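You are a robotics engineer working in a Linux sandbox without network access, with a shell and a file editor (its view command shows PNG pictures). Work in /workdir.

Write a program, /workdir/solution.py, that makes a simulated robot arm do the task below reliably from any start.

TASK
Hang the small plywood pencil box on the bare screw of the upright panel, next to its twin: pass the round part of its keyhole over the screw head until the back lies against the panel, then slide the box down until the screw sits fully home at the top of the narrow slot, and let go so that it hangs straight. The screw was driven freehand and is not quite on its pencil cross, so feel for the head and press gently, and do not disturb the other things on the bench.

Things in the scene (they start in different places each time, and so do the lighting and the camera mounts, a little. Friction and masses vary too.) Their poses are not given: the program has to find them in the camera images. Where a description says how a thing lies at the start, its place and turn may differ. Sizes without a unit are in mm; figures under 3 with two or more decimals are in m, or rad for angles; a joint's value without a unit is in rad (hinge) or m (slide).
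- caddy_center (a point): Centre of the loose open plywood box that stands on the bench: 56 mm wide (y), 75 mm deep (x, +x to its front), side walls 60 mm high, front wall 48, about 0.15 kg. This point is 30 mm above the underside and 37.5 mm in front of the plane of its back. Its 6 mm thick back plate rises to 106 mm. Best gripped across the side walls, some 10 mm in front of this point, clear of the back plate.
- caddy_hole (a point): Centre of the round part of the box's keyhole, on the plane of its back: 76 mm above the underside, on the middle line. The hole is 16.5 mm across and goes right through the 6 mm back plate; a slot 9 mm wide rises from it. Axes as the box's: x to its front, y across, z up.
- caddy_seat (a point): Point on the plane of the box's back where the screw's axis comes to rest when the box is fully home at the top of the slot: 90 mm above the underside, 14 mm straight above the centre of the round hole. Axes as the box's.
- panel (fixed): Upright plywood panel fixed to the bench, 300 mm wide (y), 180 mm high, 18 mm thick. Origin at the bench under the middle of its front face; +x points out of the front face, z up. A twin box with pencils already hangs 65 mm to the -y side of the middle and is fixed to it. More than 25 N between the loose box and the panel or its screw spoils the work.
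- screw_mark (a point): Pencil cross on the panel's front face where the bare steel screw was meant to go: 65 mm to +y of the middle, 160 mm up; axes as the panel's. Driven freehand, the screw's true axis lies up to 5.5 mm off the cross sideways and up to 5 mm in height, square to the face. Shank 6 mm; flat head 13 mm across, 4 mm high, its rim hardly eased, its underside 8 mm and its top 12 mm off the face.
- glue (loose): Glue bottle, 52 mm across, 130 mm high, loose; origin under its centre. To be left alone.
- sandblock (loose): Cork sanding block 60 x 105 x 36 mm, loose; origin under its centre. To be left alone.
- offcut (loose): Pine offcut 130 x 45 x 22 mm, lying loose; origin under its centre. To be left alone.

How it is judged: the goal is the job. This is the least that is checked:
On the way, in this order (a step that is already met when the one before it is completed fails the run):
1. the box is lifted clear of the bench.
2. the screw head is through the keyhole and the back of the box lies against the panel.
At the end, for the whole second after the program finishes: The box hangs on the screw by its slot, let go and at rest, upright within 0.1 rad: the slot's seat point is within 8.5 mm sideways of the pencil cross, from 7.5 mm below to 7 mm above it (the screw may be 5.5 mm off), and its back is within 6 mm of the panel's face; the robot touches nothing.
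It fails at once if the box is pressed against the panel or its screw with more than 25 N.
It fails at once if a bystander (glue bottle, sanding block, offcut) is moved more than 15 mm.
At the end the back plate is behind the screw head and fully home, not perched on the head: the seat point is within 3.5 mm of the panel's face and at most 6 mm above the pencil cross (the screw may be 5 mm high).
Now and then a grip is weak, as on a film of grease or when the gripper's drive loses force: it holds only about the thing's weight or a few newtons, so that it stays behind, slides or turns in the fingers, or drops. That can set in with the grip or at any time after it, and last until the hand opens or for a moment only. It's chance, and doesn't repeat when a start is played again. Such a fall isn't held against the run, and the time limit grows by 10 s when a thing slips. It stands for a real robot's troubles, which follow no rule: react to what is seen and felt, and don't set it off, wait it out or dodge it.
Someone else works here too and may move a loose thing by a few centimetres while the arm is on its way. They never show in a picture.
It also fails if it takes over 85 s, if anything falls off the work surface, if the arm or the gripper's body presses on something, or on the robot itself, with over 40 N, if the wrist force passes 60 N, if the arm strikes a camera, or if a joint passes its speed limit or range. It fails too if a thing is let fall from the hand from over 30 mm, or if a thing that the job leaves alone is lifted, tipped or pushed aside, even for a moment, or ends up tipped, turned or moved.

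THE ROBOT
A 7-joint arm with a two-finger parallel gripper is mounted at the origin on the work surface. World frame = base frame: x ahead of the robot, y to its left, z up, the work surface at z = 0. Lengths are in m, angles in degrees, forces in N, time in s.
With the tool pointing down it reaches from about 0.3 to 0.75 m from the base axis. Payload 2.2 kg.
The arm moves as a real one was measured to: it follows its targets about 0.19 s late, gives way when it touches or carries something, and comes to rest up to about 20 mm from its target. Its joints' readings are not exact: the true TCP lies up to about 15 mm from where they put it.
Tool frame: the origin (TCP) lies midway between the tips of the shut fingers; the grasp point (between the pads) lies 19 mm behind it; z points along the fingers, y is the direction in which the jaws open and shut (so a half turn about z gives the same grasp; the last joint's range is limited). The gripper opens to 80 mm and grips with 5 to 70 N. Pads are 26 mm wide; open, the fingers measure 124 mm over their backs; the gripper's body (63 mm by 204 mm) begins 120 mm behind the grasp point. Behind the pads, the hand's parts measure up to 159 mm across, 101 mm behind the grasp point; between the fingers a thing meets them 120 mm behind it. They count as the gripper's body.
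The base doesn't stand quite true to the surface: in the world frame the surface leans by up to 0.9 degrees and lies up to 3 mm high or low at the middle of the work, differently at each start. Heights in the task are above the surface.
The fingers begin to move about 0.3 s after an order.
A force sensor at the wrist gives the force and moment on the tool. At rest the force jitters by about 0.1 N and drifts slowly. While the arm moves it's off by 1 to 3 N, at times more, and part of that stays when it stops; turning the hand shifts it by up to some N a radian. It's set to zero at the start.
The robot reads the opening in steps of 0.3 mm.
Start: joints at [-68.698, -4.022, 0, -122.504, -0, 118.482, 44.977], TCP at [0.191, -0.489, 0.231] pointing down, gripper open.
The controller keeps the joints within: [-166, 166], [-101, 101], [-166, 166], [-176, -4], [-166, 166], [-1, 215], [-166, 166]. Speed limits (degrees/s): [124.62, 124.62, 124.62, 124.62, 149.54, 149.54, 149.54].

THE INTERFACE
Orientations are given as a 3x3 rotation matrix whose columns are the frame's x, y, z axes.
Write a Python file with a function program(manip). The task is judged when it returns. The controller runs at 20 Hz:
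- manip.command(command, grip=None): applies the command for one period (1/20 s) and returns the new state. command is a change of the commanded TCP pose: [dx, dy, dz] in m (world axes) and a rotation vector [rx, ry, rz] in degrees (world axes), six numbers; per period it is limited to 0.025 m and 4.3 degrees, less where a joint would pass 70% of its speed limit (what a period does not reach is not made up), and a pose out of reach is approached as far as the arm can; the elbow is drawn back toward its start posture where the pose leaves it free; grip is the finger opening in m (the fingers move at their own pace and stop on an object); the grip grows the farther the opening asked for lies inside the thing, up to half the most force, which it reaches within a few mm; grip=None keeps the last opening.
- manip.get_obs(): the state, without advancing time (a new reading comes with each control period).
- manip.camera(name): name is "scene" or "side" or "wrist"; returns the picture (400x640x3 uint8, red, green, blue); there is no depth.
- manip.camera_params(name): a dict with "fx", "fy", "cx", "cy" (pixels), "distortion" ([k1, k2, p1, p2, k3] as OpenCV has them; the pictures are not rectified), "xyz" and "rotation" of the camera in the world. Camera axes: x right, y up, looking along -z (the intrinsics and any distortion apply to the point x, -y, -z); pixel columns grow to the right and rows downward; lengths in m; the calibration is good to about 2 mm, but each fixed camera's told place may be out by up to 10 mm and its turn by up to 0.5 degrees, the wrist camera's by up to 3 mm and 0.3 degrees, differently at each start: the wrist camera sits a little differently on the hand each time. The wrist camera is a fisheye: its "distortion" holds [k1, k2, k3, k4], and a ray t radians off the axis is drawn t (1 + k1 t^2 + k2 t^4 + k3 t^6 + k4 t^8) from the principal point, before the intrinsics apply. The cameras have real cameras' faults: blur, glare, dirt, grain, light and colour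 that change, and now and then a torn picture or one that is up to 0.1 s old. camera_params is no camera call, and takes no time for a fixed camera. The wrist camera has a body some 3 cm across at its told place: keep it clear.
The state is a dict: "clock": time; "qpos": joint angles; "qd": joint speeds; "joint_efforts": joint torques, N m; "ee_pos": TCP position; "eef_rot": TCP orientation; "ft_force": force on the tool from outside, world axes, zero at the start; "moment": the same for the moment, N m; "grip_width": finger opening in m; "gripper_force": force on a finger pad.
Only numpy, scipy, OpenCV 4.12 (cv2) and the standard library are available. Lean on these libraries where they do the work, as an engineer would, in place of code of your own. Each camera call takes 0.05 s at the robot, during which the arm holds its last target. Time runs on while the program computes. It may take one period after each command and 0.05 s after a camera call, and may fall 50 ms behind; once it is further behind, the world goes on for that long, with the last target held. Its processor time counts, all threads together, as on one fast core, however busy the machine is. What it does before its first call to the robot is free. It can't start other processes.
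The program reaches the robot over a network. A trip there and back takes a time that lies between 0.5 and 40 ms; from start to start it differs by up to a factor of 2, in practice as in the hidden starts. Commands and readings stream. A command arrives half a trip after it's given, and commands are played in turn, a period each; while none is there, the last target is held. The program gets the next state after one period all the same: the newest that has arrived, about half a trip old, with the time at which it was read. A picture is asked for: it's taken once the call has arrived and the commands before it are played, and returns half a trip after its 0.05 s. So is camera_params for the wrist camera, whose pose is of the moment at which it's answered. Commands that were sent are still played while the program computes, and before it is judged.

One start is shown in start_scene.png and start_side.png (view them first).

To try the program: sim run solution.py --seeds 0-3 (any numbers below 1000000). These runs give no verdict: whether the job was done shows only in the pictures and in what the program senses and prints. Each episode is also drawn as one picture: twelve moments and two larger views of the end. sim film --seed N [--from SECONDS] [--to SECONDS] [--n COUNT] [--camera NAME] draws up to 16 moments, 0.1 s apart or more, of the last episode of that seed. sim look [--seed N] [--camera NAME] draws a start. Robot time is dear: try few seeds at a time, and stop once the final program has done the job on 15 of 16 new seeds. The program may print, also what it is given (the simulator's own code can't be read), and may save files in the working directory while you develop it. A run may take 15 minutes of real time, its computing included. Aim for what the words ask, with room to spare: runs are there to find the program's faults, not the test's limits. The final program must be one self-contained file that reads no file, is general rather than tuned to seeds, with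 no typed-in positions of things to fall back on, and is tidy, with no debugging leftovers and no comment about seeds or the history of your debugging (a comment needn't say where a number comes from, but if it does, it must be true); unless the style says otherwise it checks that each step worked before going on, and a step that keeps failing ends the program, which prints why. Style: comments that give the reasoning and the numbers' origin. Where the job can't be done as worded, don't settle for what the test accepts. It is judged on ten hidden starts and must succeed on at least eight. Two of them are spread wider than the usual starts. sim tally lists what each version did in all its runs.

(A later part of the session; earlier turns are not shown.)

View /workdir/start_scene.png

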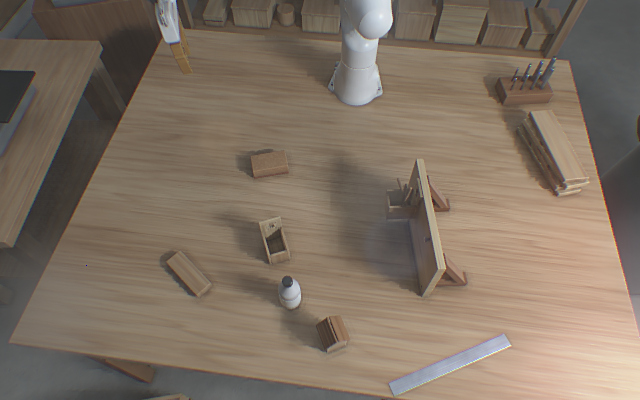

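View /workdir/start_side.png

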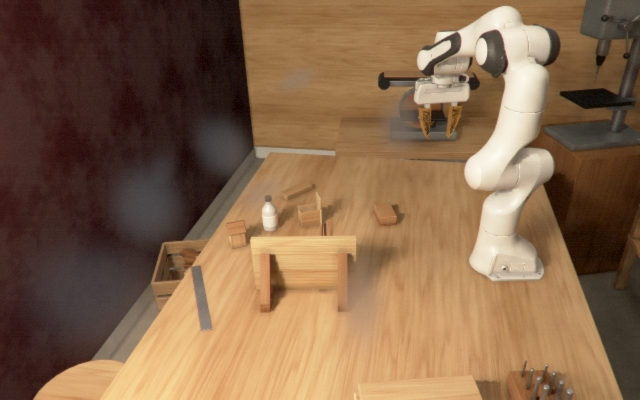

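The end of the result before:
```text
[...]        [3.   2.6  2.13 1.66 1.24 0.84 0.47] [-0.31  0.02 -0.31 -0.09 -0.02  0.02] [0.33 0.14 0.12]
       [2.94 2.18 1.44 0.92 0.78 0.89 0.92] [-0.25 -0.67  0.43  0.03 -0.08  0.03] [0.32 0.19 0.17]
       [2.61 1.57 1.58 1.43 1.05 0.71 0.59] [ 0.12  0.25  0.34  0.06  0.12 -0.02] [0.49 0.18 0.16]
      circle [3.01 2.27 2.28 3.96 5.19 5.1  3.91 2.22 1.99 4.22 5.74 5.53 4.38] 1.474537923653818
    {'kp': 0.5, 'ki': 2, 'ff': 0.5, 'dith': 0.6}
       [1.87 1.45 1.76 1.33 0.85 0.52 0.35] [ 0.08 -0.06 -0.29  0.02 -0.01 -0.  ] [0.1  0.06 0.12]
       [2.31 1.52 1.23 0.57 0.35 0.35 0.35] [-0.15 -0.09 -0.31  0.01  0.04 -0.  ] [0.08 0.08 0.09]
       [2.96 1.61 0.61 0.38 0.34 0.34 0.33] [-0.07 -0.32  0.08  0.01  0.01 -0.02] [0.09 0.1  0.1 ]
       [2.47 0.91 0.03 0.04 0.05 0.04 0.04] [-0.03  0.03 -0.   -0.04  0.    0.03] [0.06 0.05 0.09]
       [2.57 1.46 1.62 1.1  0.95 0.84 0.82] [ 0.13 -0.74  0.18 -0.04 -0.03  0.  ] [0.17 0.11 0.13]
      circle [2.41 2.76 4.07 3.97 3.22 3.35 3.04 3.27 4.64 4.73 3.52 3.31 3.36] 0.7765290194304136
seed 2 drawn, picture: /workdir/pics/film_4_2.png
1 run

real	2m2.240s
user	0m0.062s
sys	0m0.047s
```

```bash
cd /workdir; cat > dev/p3.py <<'E'
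import pickle,time,glob
def program(m):
    pics=[(n,m.camera(n),m.camera_params(n)) for n in ('scene','scene','scene','side')]
    k=int(sum(abs(pics[0][2]['xyz']))*1e6)
    pickle.dump(pics,open(f'data/st_{k}.pkl','wb')); print(k)
E
time sim run dev/p3.py --seeds 0-15 | grep -v peaks | tr '\n' ' '; python3 -c "
import pickle,cv2,numpy as np,glob
im=[np.median([p[1] for p in pickle.load(open(f,'rb'))[:3]],0).astype('u1')[100:380,110:530,::-1] for f in sorted(glob.glob('data/st_*'))]
cv2.imwrite('m.png',np.vstack([np.hstack(im[i:i+4]) for i in range(0,len(im),4)]))"
```

View /workdir/m.png

```text
seed 0: ran (1.52 s)   printed:     2182490 seed 1: ran (1.52 s)   printed:     2136143 seed 2: ran (1.53 s)   printed:     2185317 seed 3: ran (1.52 s)   printed:     2171008 seed 4: ran (1.53 s)   printed:     2218342 seed 5: ran (1.52 s)   printed:     2157325 seed 6: ran (1.52 s)   printed:     2185100 seed 7: ran (1.52 s)   printed:     2112030 seed 8: ran (1.53 s)   printed:     2186167 seed 9: ran (1.52 s)   printed:     2181881 seed 10: ran (1.52 s)   printed:     2183530 seed 11: ran (1.52 s)   printed:     2180441 seed 12: ran (1.52 s)   printed:     2197833 seed 13: ran (1.52 s)   printed:     2201802 seed 14: ran (1.52 s)   printed:     2177432 seed 15: ran (1.52 s)   printed:     2123560 16 run 

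real	1m4.867s
user	0m0.106s
sys	0m0.055s
```

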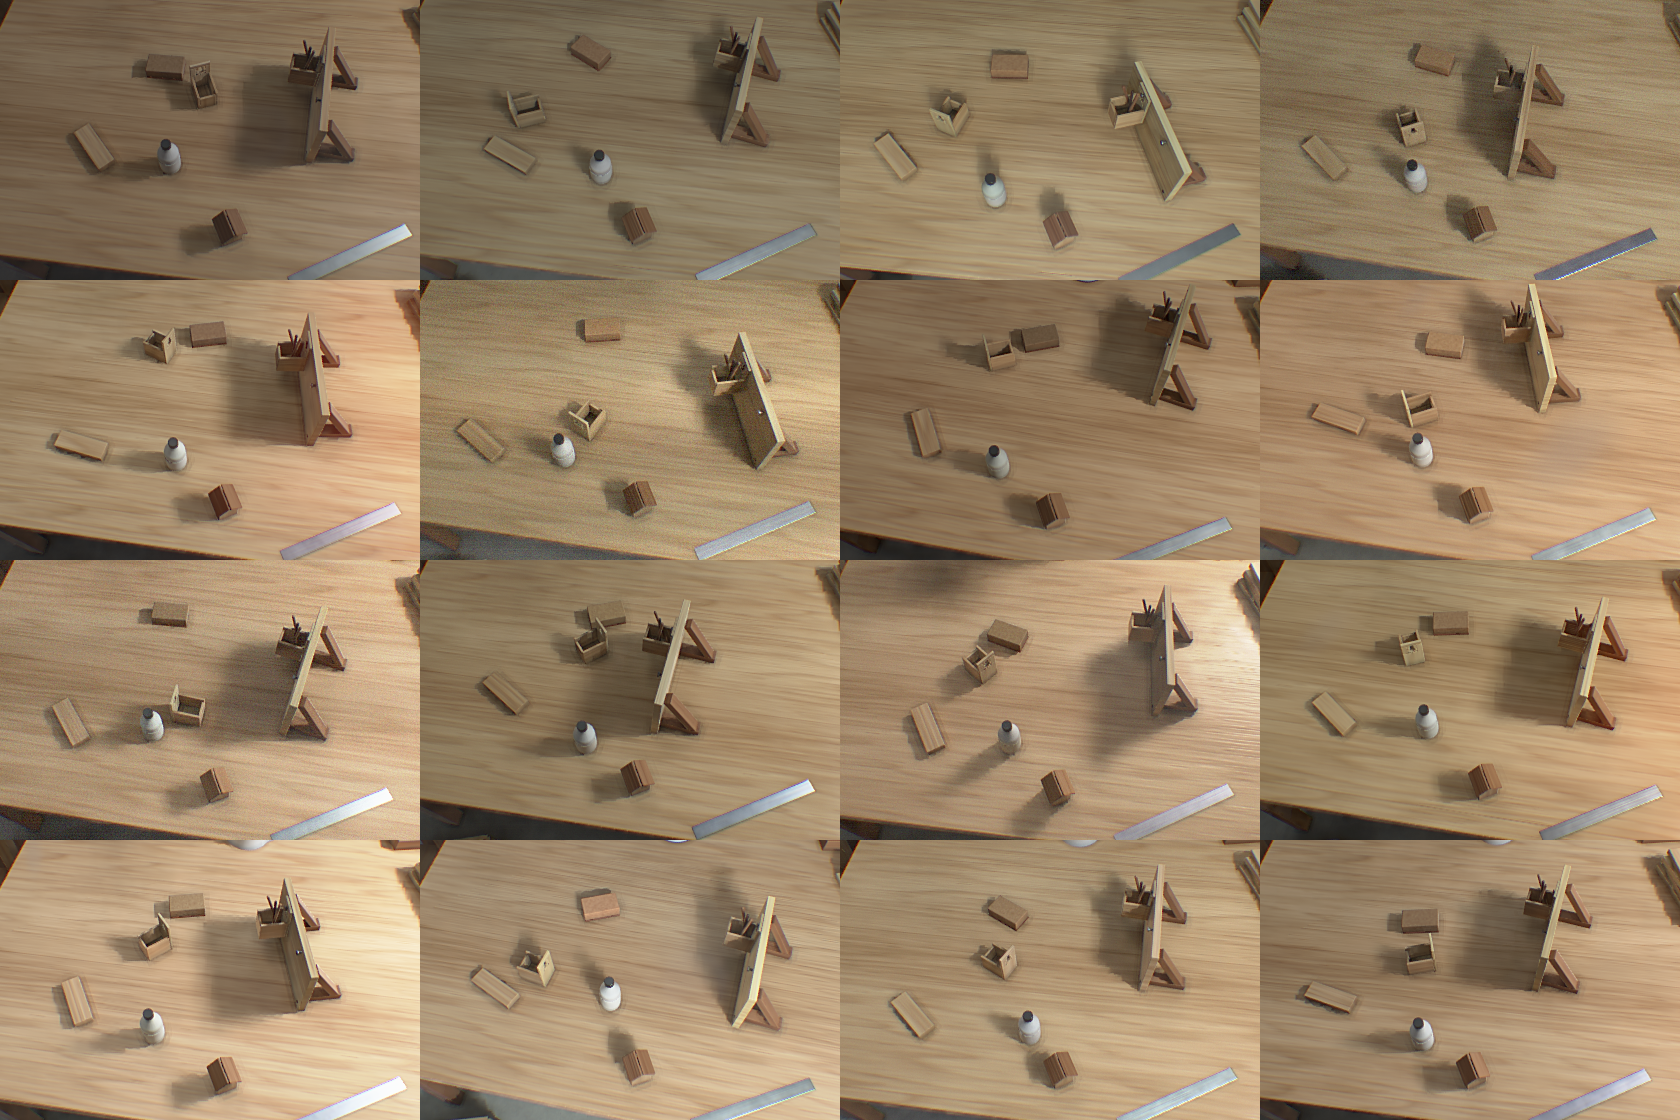

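```bash
cd /workdir; cat > dev/vis.py <<'E'
import itertools

import cv2
import numpy as np
from scipy.spatial.transform import Rotation

cv2.setNumThreads(1)
MM = 1e-3


# ---------------------------------------------------------------- poses

def pose(xyz=(0, 0, 0), rot=None):
    T = np.eye(4)
    T[:3, 3] = xyz
    if rot is not None:
        T[:3, :3] = rot
    return T


def turn(rotvec):
    return Rotation.from_rotvec(rotvec).as_matrix()


def upright(xyz, yaw):
    return pose(xyz, turn([0, 0, yaw]))


def yaw_of(T):
    return np.arctan2(T[1, 0], T[0, 0])


def apply(T, points):
    return np.asarray(points) @ T[:3, :3].T + T[:3, 3]


def difference(A, B):
    """Shift and rotation vector, in world axes, that take pose B to pose A."""
    return np.r_[A[:3, 3] - B[:3, 3], Rotation.from_matrix(A[:3, :3] @ B[:3, :3].T).as_rotvec()]


def moved(T, delta):
    return pose(T[:3, 3] + delta[:3], turn(delta[3:]) @ T[:3, :3])


inv = np.linalg.inv


# ---------------------------------------------------------------- shapes

class Shape:
    """A thing made of cuboids. Its edges are cut into short pieces of five points each."""

    def __init__(self, cuboids, piece):
        self.cuboids = np.array(cuboids, float)
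        pieces = {}
        for lo, hi in self.cuboids:
            for axis in range(3):
                across = [k for k in range(3) if k != axis]
                count = max(1, round((hi[axis] - lo[axis]) / piece))
                along = lo[axis] + (hi[axis] - lo[axis]) * (np.arange(5 * count) + .5) / (5 * count)
                for corner in itertools.product(*[(lo[k], hi[k]) for k in across]):
                    points = np.empty((5 * count, 3))
                    points[:, axis], points[:, across] = along, corner
                    for p in points.reshape(count, 5, 3):
                        pieces[(axis, *np.round(p[2] / (2 * MM)))] = p
        self.pieces = np.array(list(pieces.values()))

    def hides(self, T, points, eye):
        """Which world points this shape, at pose T, hides from the eye (slab test)."""
        back = inv(T)
        start = apply(back, points)[..., None, :]
        ray = apply(back, eye) - start + 1e-12
        a = (self.cuboids[:, 0] + .2 * MM - start) / ray
        b = (self.cuboids[:, 1] - .2 * MM - start) / ray
        enter, leave = np.minimum(a, b).max(-1), np.maximum(a, b).min(-1)
        return ((enter < leave) & (leave > 0)).any(-1)


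WALL = 6
BOX_PARTS = np.array([[(-37.5, -28, -30), (-31.5, 28, 76)],
                      [(-31.5, -28, -30), (37.5, WALL - 28, 30)],
                      [(-31.5, 28 - WALL, -30), (37.5, 28, 30)],
                      [(37.5 - WALL, WALL - 28, -30), (37.5, 28 - WALL, 18)],
                      [(-31.5, WALL - 28, -30), (37.5 - WALL, 28 - WALL, WALL - 30)]]) * MM
BOX = Shape(BOX_PARTS, 15 * MM)
BOARD = np.array([[(-18, -150, 0), (0, 150, 180)]]) * MM
PANEL = Shape(np.r_[BOARD, BOX_PARTS + np.array([37.5, -65, 100]) * MM], 22 * MM)


# ---------------------------------------------------------------- pictures

class View:
    """A picture with its camera, reduced to colour gradients relative to the local brightness."""

    def __init__(self, image, params, eye_pose, mask=None):
        self.image, self.eye = image, eye_pose[:3, 3]
        self.to_camera = np.diag([1., -1, -1, 1]) @ inv(eye_pose)
        self.matrix = np.array([[params['fx'], 0, params['cx']], [0, params['fy'], params['cy']], [0, 0, 1]])
        self.distortion = np.array(params['distortion'], float)
        self.free = np.zeros(image.shape[:2], np.uint8)
        self.free[3:-3, 3:-3] = 1
        # Brightness and two colour differences; woods differ more in hue than shadows do.
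        mix = np.array([[1 / 3, 1 / 3, 1 / 3], [1.5, -1.5, 0], [.5, .5, -1]], np.float32)
        colour = cv2.GaussianBlur(cv2.transform(image.astype(np.float32), mix), (0, 0), .6)
        scale = 1 / (8 * (cv2.blur(colour[..., 0], (15, 15)) + 30))[..., None]
        self.gx = cv2.Sobel(colour, -1, 1, 0) * scale
        self.gy = cv2.Sobel(colour, -1, 0, 1) * scale

    def project(self, points):
        p = apply(self.to_camera, points)
        flat = p.reshape(-1, 1, 3).copy()
        flat[..., 2] = np.maximum(flat[..., 2], 1e-4)
        project = cv2.fisheye.projectPoints if len(self.distortion) == 4 else cv2.projectPoints
        pixels = project(flat, np.zeros(3), np.zeros(3), self.matrix, self.distortion)[0]
        return np.clip(pixels, -1e4, 1e4).reshape(*p.shape[:-1], 2)

    @staticmethod
    def sample(image, pixels):
        flat = pixels.reshape(len(pixels), -1, 2).astype(np.float32)
        return cv2.remap(image, flat, None, cv2.INTER_LINEAR).reshape(*pixels.shape[:-1], *image.shape[2:])

    def visible(self, pieces, blockers):
        """The edge pieces (world points) that lie in the open picture and that no blocker hides."""
        ends = pieces[:, ::2]
        seen = np.ones(len(pieces), bool)
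        for shape, T in blockers:
            seen &= ~shape.hides(T, ends, self.eye).any(1)
        return seen & (self.sample(self.free, self.project(ends)) > 0).all(1)

    def profiles(self, pieces, offsets):
        """Edge strength beside each piece, at the given pixel offsets along its normal.
        The gradient is averaged along the piece before its size is taken, which cancels grain."""
        pixels = self.project(pieces)
        chord = pixels[:, -1] - pixels[:, 0]
        length = np.linalg.norm(chord, axis=1) + 1e-9
        normal = chord[:, ::-1] * [1, -1] / length[:, None]
        at = pixels[:, :, None] + offsets[:, None] * normal[:, None, None]
        gradient = (self.sample(self.gx, at).mean(1) * normal[:, :1, None]
                    + self.sample(self.gy, at).mean(1) * normal[:, 1:, None])
        return np.linalg.norm(gradient, axis=2), normal, length


def saturate(strength):
    """0 to 1, so that many faint edges count for more than one bright one."""
    return strength ** 2 / (strength ** 2 + .04 ** 2)


def edge_score(view, shape, T, others=()):
    """How much stronger the picture's edges are on the shape's outline than just beside it."""
    pieces = apply(T, shape.pieces)
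    pieces = pieces[view.visible(pieces, [(shape, T), *others])]
    if len(pieces) < 8:
        return 0.
    strength, _, length = view.profiles(pieces, np.arange(-6., 7))
    s = saturate(strength)
    return np.average(s[:, 6] - .5 * s.mean(1), weights=np.minimum(length, 10))


def fit(view, shape, guess, spread, others=(), start=None, rough=True):
    """Pose that lays the shape's edges on the picture's. spread: how far (m, rad; world axes)
    the guess may be out. Returns the pose and its edge score."""
    T, spread = guess if start is None else start, np.asarray(spread)
    random = np.random.default_rng(0)
    for reach in ((16, 5, 2.5, 1.5) if rough else (2.5, 2, 1.5)):
        pieces = apply(T, shape.pieces)
        pieces = pieces[view.visible(pieces, [(shape, T), *others])]
        if len(pieces) < 8:
            return T, 0.
        offsets = np.arange(-reach, reach + .01, .5 if reach > 3 else .25)
        strength, normal, length = view.profiles(pieces, offsets)
        weight = np.minimum(length, 10) / 10
        # Pixels that each piece moves along its normal for each pose coordinate, in units of spread.
        middle = pieces[:, 2]
        shifts = np.concatenate([np.broadcast_to(np.eye(3)[:, None], (3, *middle.shape)),
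                                 np.cross(np.eye(3)[:, None], middle - T[:3, 3])])
        motion = view.project(middle + 1e-5 * shifts) - view.project(middle)
        J = (motion * normal).sum(2).T * 1e5 * spread
        away = difference(T, guess) / spread
        if reach > 3:
            # Far from the answer the nearest edge is often the wrong one: sample whole poses.
            s = saturate(strength)
            s = np.pad(s - s.mean(1, keepdims=True), ((0, 0), (1, 1))) * weight[:, None]
            cover = inv(np.eye(6) + J.T @ J / (len(J) * (.4 * reach) ** 2))
            tries = random.multivariate_normal(np.zeros(6), cover, 1500)
            tries[0] = 0
            for shrink in (.3, .2, .12, .07, .04):
                index = np.clip(np.rint((tries @ J.T + reach) * 2) + 1, 0, s.shape[1] - 1).astype(int)
                gain = s[np.arange(len(s)), index].sum(1) - .4 * ((tries + away) ** 2).sum(1)
                best = tries[np.argsort(-gain)[:25]]
                tries = np.r_[best, best.repeat(20, 0) + shrink * random.multivariate_normal(np.zeros(6), cover, 500)]
            step = best[0]
        else:
            peak = np.argmax(strength * np.exp(-.5 * (offsets / reach) ** 2), 1)
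            for _ in range(3):
                rows = np.arange(len(peak))
                near = np.clip(peak[:, None] + [-1, 0, 1], 0, len(offsets) - 1)
                peak = near[rows, strength[rows[:, None], near].argmax(1)]
            found = offsets[peak]
            weight = weight * saturate(strength[rows, peak]) * (np.abs(found) < reach)
            step = np.zeros(6)
            for _ in range(5):
                w = weight / (1 + ((found - J @ step) / (.35 * reach)) ** 2) / .6 ** 2
                step = np.linalg.solve(J.T * w @ J + np.eye(6), J.T * w @ found - away)
        T = moved(T, step * spread)
    return T, edge_score(view, shape, T, others)


def sweep(view, shape, centre, half, cell, turns, keep):
    """Likeliest places and turns of a shape on the bench, within half (x, y) of the pose centre.
    The picture is rectified to each height at which the shape has edges; there, moving the
    shape only shifts its edges, so the score of all places is a sum of shifted edge maps."""
    middles = apply(centre, shape.pieces[:, 2]) - [*centre[:2, 3], 0]
    margin = int(np.hypot(*middles[:, :2].T).max() / cell) + 2
    nx, ny = (np.asarray(half) / cell).astype(int)
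    xs = centre[0, 3] + cell * np.arange(-nx - margin, nx + margin + 1)
    ys = centre[1, 3] + cell * np.arange(-ny - margin, ny + margin + 1)
    # Eight maps of the edge strength in the picture, by the edge's direction.
    gx, gy = view.gx, view.gy
    xx, xy, yy = (cv2.GaussianBlur(np.einsum('ijk,ijk->ij', a, b), (0, 0), .8) for a, b in ((gx, gx), (gx, gy), (gy, gy)))
    maps = []
    for a in np.arange(8) * np.pi / 8:
        c, s = np.float32([np.cos(a), np.sin(a)])
        across, along = s * s * xx - 2 * s * c * xy + c * c * yy, c * c * xx + 2 * s * c * xy + s * s * yy
        m = np.maximum(across - along, 0) / (across + along + .04 ** 2)
        maps.append((m - .6 * cv2.blur(m, (15, 15))) * view.free)
    lookups, rectified = {}, {}

    def edge_map(level, direction):
        if level not in lookups:
            grid = np.stack(np.meshgrid(np.linspace(xs[0], xs[-1], 40), np.linspace(ys[0], ys[-1], 40), level * MM, indexing='ij'), -1)
            at = np.stack(np.meshgrid(np.linspace(0, 39, len(ys)), np.linspace(0, 39, len(xs))), -1)
            lookups[level] = view.sample(view.project(grid[:, :, 0]).astype(np.float32), at)
        if (level, direction) not in rectified:
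            rectified[level, direction] = view.sample(maps[direction], lookups[level])
        return rectified[level, direction]

    found = []
    for yaw in turns:
        T = moved(centre, [0, 0, 0, 0, 0, yaw])
        pieces = apply(T, shape.pieces)
        pieces = pieces[~shape.hides(T, pieces[:, 2], view.eye)]
        chords = view.project(pieces[:, -1]) - view.project(pieces[:, 0])
        directions = np.rint(np.arctan2(chords[:, 1], chords[:, 0]) * 8 / np.pi).astype(int) % 8
        cells = np.rint((pieces[:, 2, :2] - centre[:2, 3]) / cell).astype(int) + margin
        weights = np.minimum(np.linalg.norm(chords, axis=1), 10)
        total = np.zeros((2 * nx + 1, 2 * ny + 1), np.float32)
        for (i, j), z, direction, w in zip(cells, pieces[:, 2, 2], directions, weights / weights.sum()):
            cv2.scaleAdd(edge_map(3 * round(z / (3 * MM)), direction)[i:i + 2 * nx + 1, j:j + 2 * ny + 1], w, total, total)
        for _ in range(3):
            _, score, _, (j, i) = cv2.minMaxLoc(total)
            found.append((score, moved(T, [(i - nx) * cell, (j - ny) * cell, 0, 0, 0, 0])))
            cv2.circle(total, (j, i), 8, -1, -1)
    picked = []
    for score, T in sorted(found, key=lambda f: -f[0]):
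        gaps = [difference(T, other) for _, other in picked]
        if not any(np.linalg.norm(g[:3]) < 8 * MM and abs(g[5]) < .25 for g in gaps):
            picked.append((score, T))
            if len(picked) == keep:
                break
    return picked
E
cat > dev/dbg.py <<'E'
import cv2,numpy as np
def overlay(V,view,items,s=3,crop=None,size=None):
    im=cv2.resize(view.image[...,::-1].astype('u1'),None,fx=s,fy=s,interpolation=cv2.INTER_CUBIC)
    for k,(shape,T) in enumerate(items):
        p=V.apply(T,shape.pieces); p=p[view.visible(p,items)]
        if len(p):
          for q in view.project(p[:,::2]).reshape(-1,2): cv2.circle(im,tuple(int(round(x*4)) for x in (q+.5)*s-.5),3 if s>2 else 1,[(0,0,255),(255,0,0),(0,160,0)][k%3],-1,cv2.LINE_AA,2)
    if crop is not None:
        im=cv2.getRectSubPix(im,(size[0]*s,size[1]*s),tuple(float(x) for x in np.array(crop)*s))
    return im
def sheet(ims,n,f='m.png'):
    ims=list(ims)+[ims[0]*0]*(-len(ims)%n)
    cv2.imwrite(f,np.vstack([np.hstack(ims[i:i+n]) for i in range(0,len(ims),n)]))
E
cat > dev/t1.py <<'E'
import sys,pickle,glob,time; sys.path.insert(0,'dev')
import vis as V; from vis import *; from dbg import *
np.set_printoptions(precision=3,suppress=True,linewidth=170)
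ims=[]
for f in sorted(glob.glob('data/st_*')):
    P=pickle.load(open(f,'rb')); par=P[0][2]
    t=time.process_time()
    v=View(np.median([p[1] for p in P[:3]],0),par,pose(par['xyz'],par['rotation']))
    c=sweep(v,PANEL,pose([.52,.1,0]),(.25,.35),.004,np.radians(np.arange(0,360,3)),6)
    t1=time.process_time()
    r=[fit(v,PANEL,T,[.005,.005,.005,.01,.01,.03]) for s,T in c]; r.sort(key=lambda x:-x[1]); Tp=r[0][0]
    t2=time.process_time()
    print(f[8:],'P',Tp[:3,3],np.degrees(yaw_of(Tp)).round(),np.array([s for s,T in c]),[(round(s,2),int(np.degrees(yaw_of(T)))) for T,s in r][:4])
    c=sweep(v,BOX,pose([.52,-.15,.03]),(.28,.38),.003,np.radians(np.arange(0,360,10)),12)
    t3=time.process_time()
    r=[fit(v,BOX,T,[.003,.003,.003,.01,.01,.08],rough=False) for s,T in c]; r.sort(key=lambda x:-x[1]); Tb=r[0][0]
    print('    B',Tb[:3,3],np.array([s for s,T in c])[:4],[(round(s,2),int(np.linalg.norm(T[:3,3]-Tb[:3,3])*1e3),int(np.degrees(yaw_of(T)))) for T,s in r][:4],np.diff([t,t1,t2,t3,time.process_time()]))
    ims.append(np.hstack([overlay(V,v,[(BOX,Tb)],4,v.project(Tb[:3,3])-[0,5],(60,75)),overlay(V,v,[(PANEL,Tp)],2,v.project(Tp[:3,3]+[0,0,.09]),(110,150))]))
sheet(ims,4)
E
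python3 dev/t1.py | sed 's/np.float64//g'
```

View /workdir/m.png

```text
2112030.pkl P [0.485 0.216 0.003] -96.0 [0.375 0.275 0.259 0.241 0.238 0.235] [((0.55), -95), ((0.4), 84), ((0.39), -95), ((0.38), -100)]
    B [0.366 0.193 0.031] [0.409 0.311 0.31  0.29 ] [((0.53), 0, -94), ((0.46), 287, 22), ((0.45), 3, 86), ((0.38), 292, -168)] [0.479 0.747 0.467 0.126]
2123560.pkl P [ 0.438  0.247 -0.002] -102.0 [0.39  0.31  0.299 0.271 0.264 0.259] [((0.58), -101), ((0.58), -102), ((0.39), -102), ((0.39), -102)]
    B [ 0.568 -0.304  0.029] [0.36  0.307 0.268 0.248] [((0.4), 0, 124), ((0.38), 4, 113), ((0.37), 3, -62), ((0.35), 570, 67)] [0.444 0.702 0.458 0.126]
2136143.pkl P [ 0.597  0.219 -0.007] -70.0 [0.417 0.295 0.263 0.25  0.237 0.233] [((0.57), -70), ((0.56), -70), ((0.46), 109), ((0.46), 109)]
    B [0.509 0.175 0.03 ] [0.348 0.329 0.277 0.245] [((0.48), 0, -70), ((0.45), 466, 158), ((0.39), 601, 47), ((0.37), 16, -160)] [0.446 0.68  0.389 0.13 ]
2157325.pkl P [0.553 0.077 0.001] -93.0 [0.328 0.27  0.244 0.242 0.238 0.237] [((0.51), -93), ((0.44), -93), ((0.43), 86), ((0.42), -93)]
    B [ 0.613 -0.2    0.029] [0.465 0.269 0.263 0.259] [((0.53), 0, -151), ((0.42), 302, 169), ((0.39), 305, -83), ((0.38), 248, 172)] [0.464 0.717 0.462 0.13 ]
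2171008.pkl P [0.509 0.196 0.001] -83.0 [0.383 0.283 0.244 0.233 0.22  0.219] [((0.54), -83), ((0.54), -82), ((0.4), 96), ((0.39), -82)]
    B [ 0.418 -0.217  0.029] [0.384 0.317 0.28  0.266] [((0.51), 0, -111), ((0.44), 380, -84), ((0.42), 372, 97), ((0.41), 14, -167)] [0.469 0.712 0.304 0.133]
2177432.pkl P [ 0.563  0.268 -0.004] -73.0 [0.338 0.24  0.238 0.222 0.212 0.211] [((0.54), -73), ((0.54), -73), ((0.45), 106), ((0.44), 106)]
    B [ 0.651 -0.128  0.03 ] [0.356 0.296 0.27  0.238] [((0.46), 0, 154), ((0.45), 398, -73), ((0.39), 388, -60), ((0.39), 5, -131)] [0.46  0.72  0.448 0.129]
2180441.pkl P [ 0.347  0.257 -0.   ] -102.0 [0.359 0.312 0.285 0.266 0.265 0.25 ] [((0.58), -101), ((0.58), -101), ((0.58), -101), ((0.43), -102)]
    B [ 0.42  -0.206  0.03 ] [0.344 0.343 0.341 0.293] [((0.47), 0, 112), ((0.47), 6, -65), ((0.4), 304, 32), ((0.39), 9, -155)] [0.444 0.612 0.381 0.128]
2181881.pkl P [ 0.407  0.125 -0.001] -77.0 [0.4   0.284 0.27  0.26  0.25  0.249] [((0.59), -76), ((0.48), 103), ((0.4), -76), ((0.4), -76)]
    B [ 0.603 -0.151  0.03 ] [0.412 0.327 0.317 0.309] [((0.52), 0, 117), ((0.45), 384, -81), ((0.42), 377, 99), ((0.4), 2, -63)] [0.466 0.699 0.466 0.132]
2182490.pkl P [ 0.511  0.199 -0.002] -103.0 [0.313 0.274 0.258 0.248 0.245 0.239] [((0.56), -102), ((0.56), -102), ((0.45), 77), ((0.44), 76)]
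    B [ 0.643 -0.079  0.03 ] [0.377 0.343 0.325 0.303] [((0.52), 0, 86), ((0.47), 2, -90), ((0.46), 363, -100), ((0.45), 300, 44)] [0.461 0.684 0.207 0.131]
2183530.pkl P [0.563 0.066 0.001] -98.0 [0.443 0.352 0.342 0.306 0.292 0.289] [((0.63), -97), ((0.61), -98), ((0.47), -98), ((0.44), -98)]
    B [0.449 0.035 0.031] [0.395 0.35  0.348 0.335] [((0.56), 0, -97), ((0.5), 186, -51), ((0.48), 0, 80), ((0.46), 2, 88)] [0.45  0.434 0.463 0.128]
2185100.pkl P [0.466 0.247 0.002] -90.0 [0.363 0.238 0.23  0.229 0.227 0.222] [((0.51), -89), ((0.36), -84), ((0.36), -90), ((0.35), 90)]
    B [ 0.532 -0.226  0.03 ] [0.398 0.32  0.285 0.285] [((0.54), 0, -127), ((0.47), 481, -90), ((0.38), 474, 89), ((0.38), 513, -85)] [0.461 0.714 0.469 0.132]
2185317.pkl P [0.504 0.242 0.002] -100.0 [0.353 0.323 0.291 0.269 0.256 0.255] [((0.58), -100), ((0.58), -100), ((0.58), -99), ((0.42), -100)]
    B [ 0.492 -0.225  0.03 ] [0.433 0.335 0.276 0.264] [((0.58), 0, -154), ((0.58), 464, -100), ((0.46), 464, 79), ((0.43), 6, -164)] [0.45  0.739 0.454 0.128]
2186167.pkl P [ 0.507  0.148 -0.   ] -76.0 [0.341 0.274 0.229 0.226 0.216 0.213] [((0.54), -76), ((0.54), -76), ((0.54), -76), ((0.38), 103)]
    B [0.403 0.099 0.03 ] [0.381 0.336 0.309 0.297] [((0.52), 0, -76), ((0.5), 331, -49), ((0.42), 6, 103), ((0.41), 333, 126)] [0.436 0.692 0.456 0.128]
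2197833.pkl P [ 0.537  0.254 -0.005] -97.0 [0.363 0.273 0.272 0.271 0.264 0.243] [((0.6), -97), ((0.46), 82), ((0.41), -97), ((0.41), -102)]
    B [ 0.633 -0.297  0.03 ] [0.38  0.317 0.247 0.241] [((0.52), 0, -99), ((0.43), 256, -154), ((0.37), 569, -12), ((0.34), 210, -167)] [0.44  0.74  0.459 0.129]
2201802.pkl P [ 0.441  0.22  -0.   ] -94.0 [0.389 0.31  0.291 0.28  0.265 0.257] [((0.59), -94), ((0.59), -94), ((0.39), -94), ((0.39), -94)]
    B [0.318 0.196 0.031] [0.392 0.289 0.286 0.277] [((0.53), 0, -94), ((0.52), 441, -117), ((0.43), 11, 71), ((0.42), 8, -96)] [0.438 0.714 0.462 0.128]
2218342.pkl P [0.438 0.178 0.003] -100.0 [0.382 0.312 0.292 0.277 0.27  0.263] [((0.63), -100), ((0.63), -100), ((0.62), -100), ((0.48), -100)]
    B [ 0.543 -0.158  0.031] [0.399 0.382 0.366 0.356] [((0.56), 0, -71), ((0.54), 397, -99), ((0.49), 365, -100), ((0.49), 360, 79)] [0.434 0.635 0.462 0.127]
```

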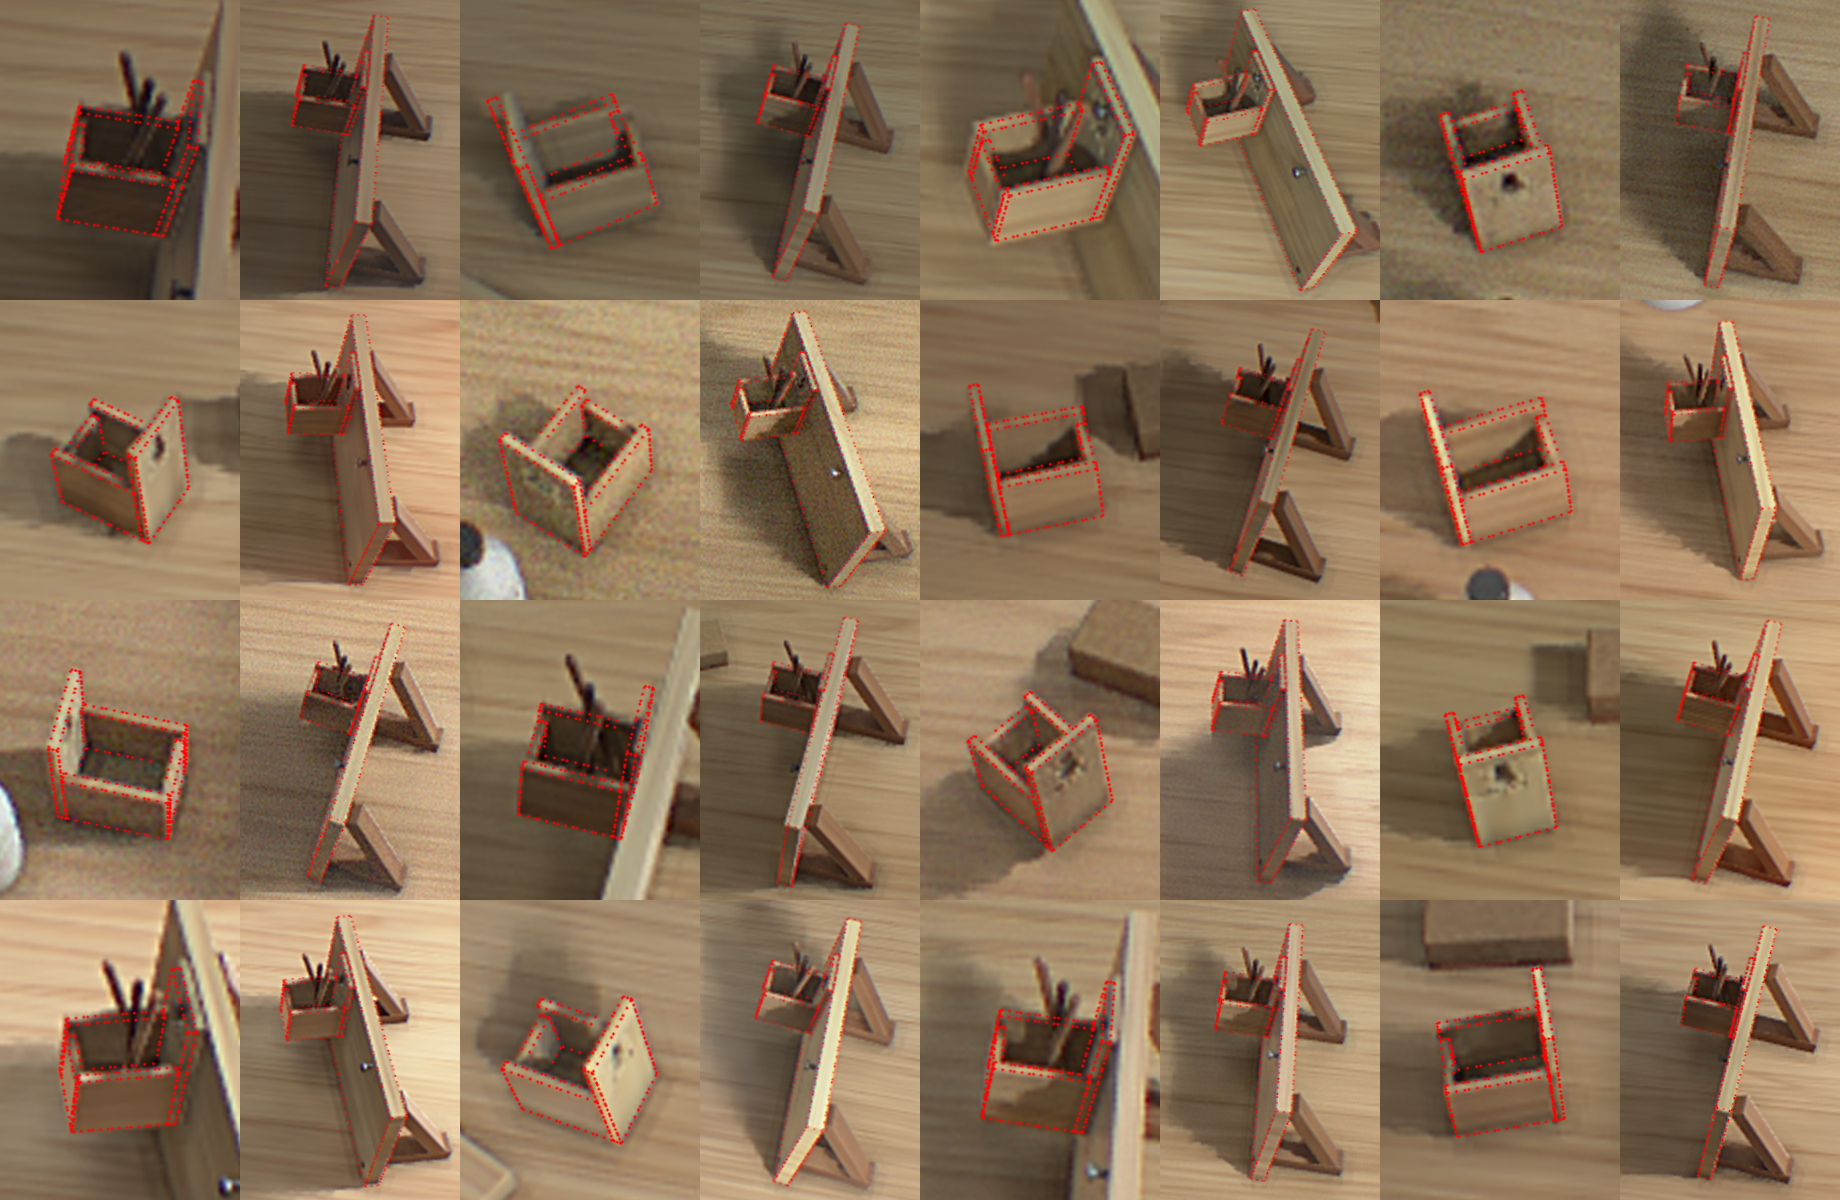

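```bash
cd /workdir; cat > dev/t2.py <<'E'
import sys,pickle,glob,time; sys.path.insert(0,'dev')
import vis as V; from vis import *; from dbg import *
np.set_printoptions(precision=4,suppress=True,linewidth=170)
log,pics=pickle.load(open('data/p1.pkl','rb'))
w=[p for p in pics if p[0]=='wrist']
ims=[];ims2=[]
for i,(n,im,par,o) in enumerate(w):
    H=pose(o['ee_pos'],o['eef_rot']); C=pose(par['xyz'],par['rotation']); print(i,(inv(H)@C)[:3,3])
    v=View(im,par,C)
    for sg in (-1,1):
        pts=np.array([(x,sg*(o['grip_width']*500+y),z) for x in (-14,14) for y,z in ((-1,2),(3,2),(-1,-125),(37,-100),(37,-125))])*MM
        hull=cv2.convexHull(v.project(apply(H,pts)).astype(np.int32)); cv2.fillConvexPoly(v.free,hull,0)
    cv2.fillPoly(v.free,[np.array([(0,400),(40,345),(105,280),(150,292),(220,322),(320,333),(420,326),(490,300),(528,280),(590,345),(640,400)])],0)
    if i in (1,3): 
        a=im[...,::-1].copy(); a[v.free==0]//=2; ims2.append(a)
    if i in (2,3,4,5,6):
        t=time.process_time();T,s=fit(v,BOX,upright([.643,-.079,.03],np.radians(86)),[.01,.01,.006,.015,.015,.06]); print('box',T[:3,3],np.degrees(Rotation.from_matrix(T[:3,:3]).as_euler('xyz')),s,time.process_time()-t)
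        if i in (3,6): ims.append(overlay(V,v,[(BOX,T)],5,v.project(T[:3,3]+[0,0,.02]),(128,128)))
    if i in (4,6,7,8,9):
        t=time.process_time();T,s=fit(v,PANEL,upright([.511,.199,0],np.radians(-103)),[.01,.01,.006,.015,.015,.03]); print('panel',apply(T,[0,.065,.16]),np.degrees(Rotation.from_matrix(T[:3,:3]).as_euler('xyz')),s,time.process_time()-t)
        if i in (8,9): ims2.append(overlay(V,v,[(PANEL,T)],3,(305,110),(426,220))[:,:1278])
cv2.imwrite('m.png',np.vstack([np.hstack(ims)[:,:1278],np.hstack(ims2[:2])[:,:1278],*ims2[2:]]))
E
python3 dev/t2.py
```

View /workdir/m.png

```text
0 [ 0.0758  0.0164 -0.1849]
1 [ 0.0758  0.0164 -0.1849]
2 [ 0.0758  0.0164 -0.1849]
box [ 0.6656 -0.0894  0.0396] [ 0.2534  0.5503 85.5531] 0.5313042347526082 0.022907593000000004
3 [ 0.0758  0.0164 -0.1849]
box [ 0.6642 -0.0872  0.0408] [ 1.1383  0.7216 85.3338] 0.5024894134555312 0.022482931000000095
4 [ 0.0758  0.0164 -0.1849]
box [ 0.6559 -0.0836  0.0356] [-0.4901  0.2004 86.2748] 0.3256923376421831 0.02301378399999998
panel [0.5771 0.1896 0.159 ] [   0.2375    0.3476 -101.6561] 0.2829710778279408 0.018564687000000024
5 [ 0.0758  0.0164 -0.1849]
box [ 0.6563 -0.0808  0.0318] [-0.6439  0.3707 88.7513] 0.28408245585845965 0.022044254999999957
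6 [ 0.0758  0.0164 -0.1849]
box [ 0.6549 -0.088   0.0345] [-1.1522 -0.2154 86.7298] 0.21322790243568232 0.02240052700000006
panel [0.5977 0.1798 0.163 ] [  -0.1628    0.0532 -101.8983] 0.3985168570419686 0.01876376599999996
7 [ 0.0758  0.0164 -0.1849]
panel [0.6025 0.1719 0.1703] [   0.7221    0.0721 -102.1666] 0.6148712656586006 0.06133263599999994
8 [ 0.0758  0.0164 -0.1849]
panel [0.5997 0.175  0.1715] [   1.0788    0.2109 -101.9256] 0.532582698558244 0.072399243
9 [ 0.0758  0.0164 -0.1849]
panel [0.5579 0.1843 0.1702] [   1.0387   -1.0691 -102.1828] 0.5391643344237035 0.07163805100000009
```

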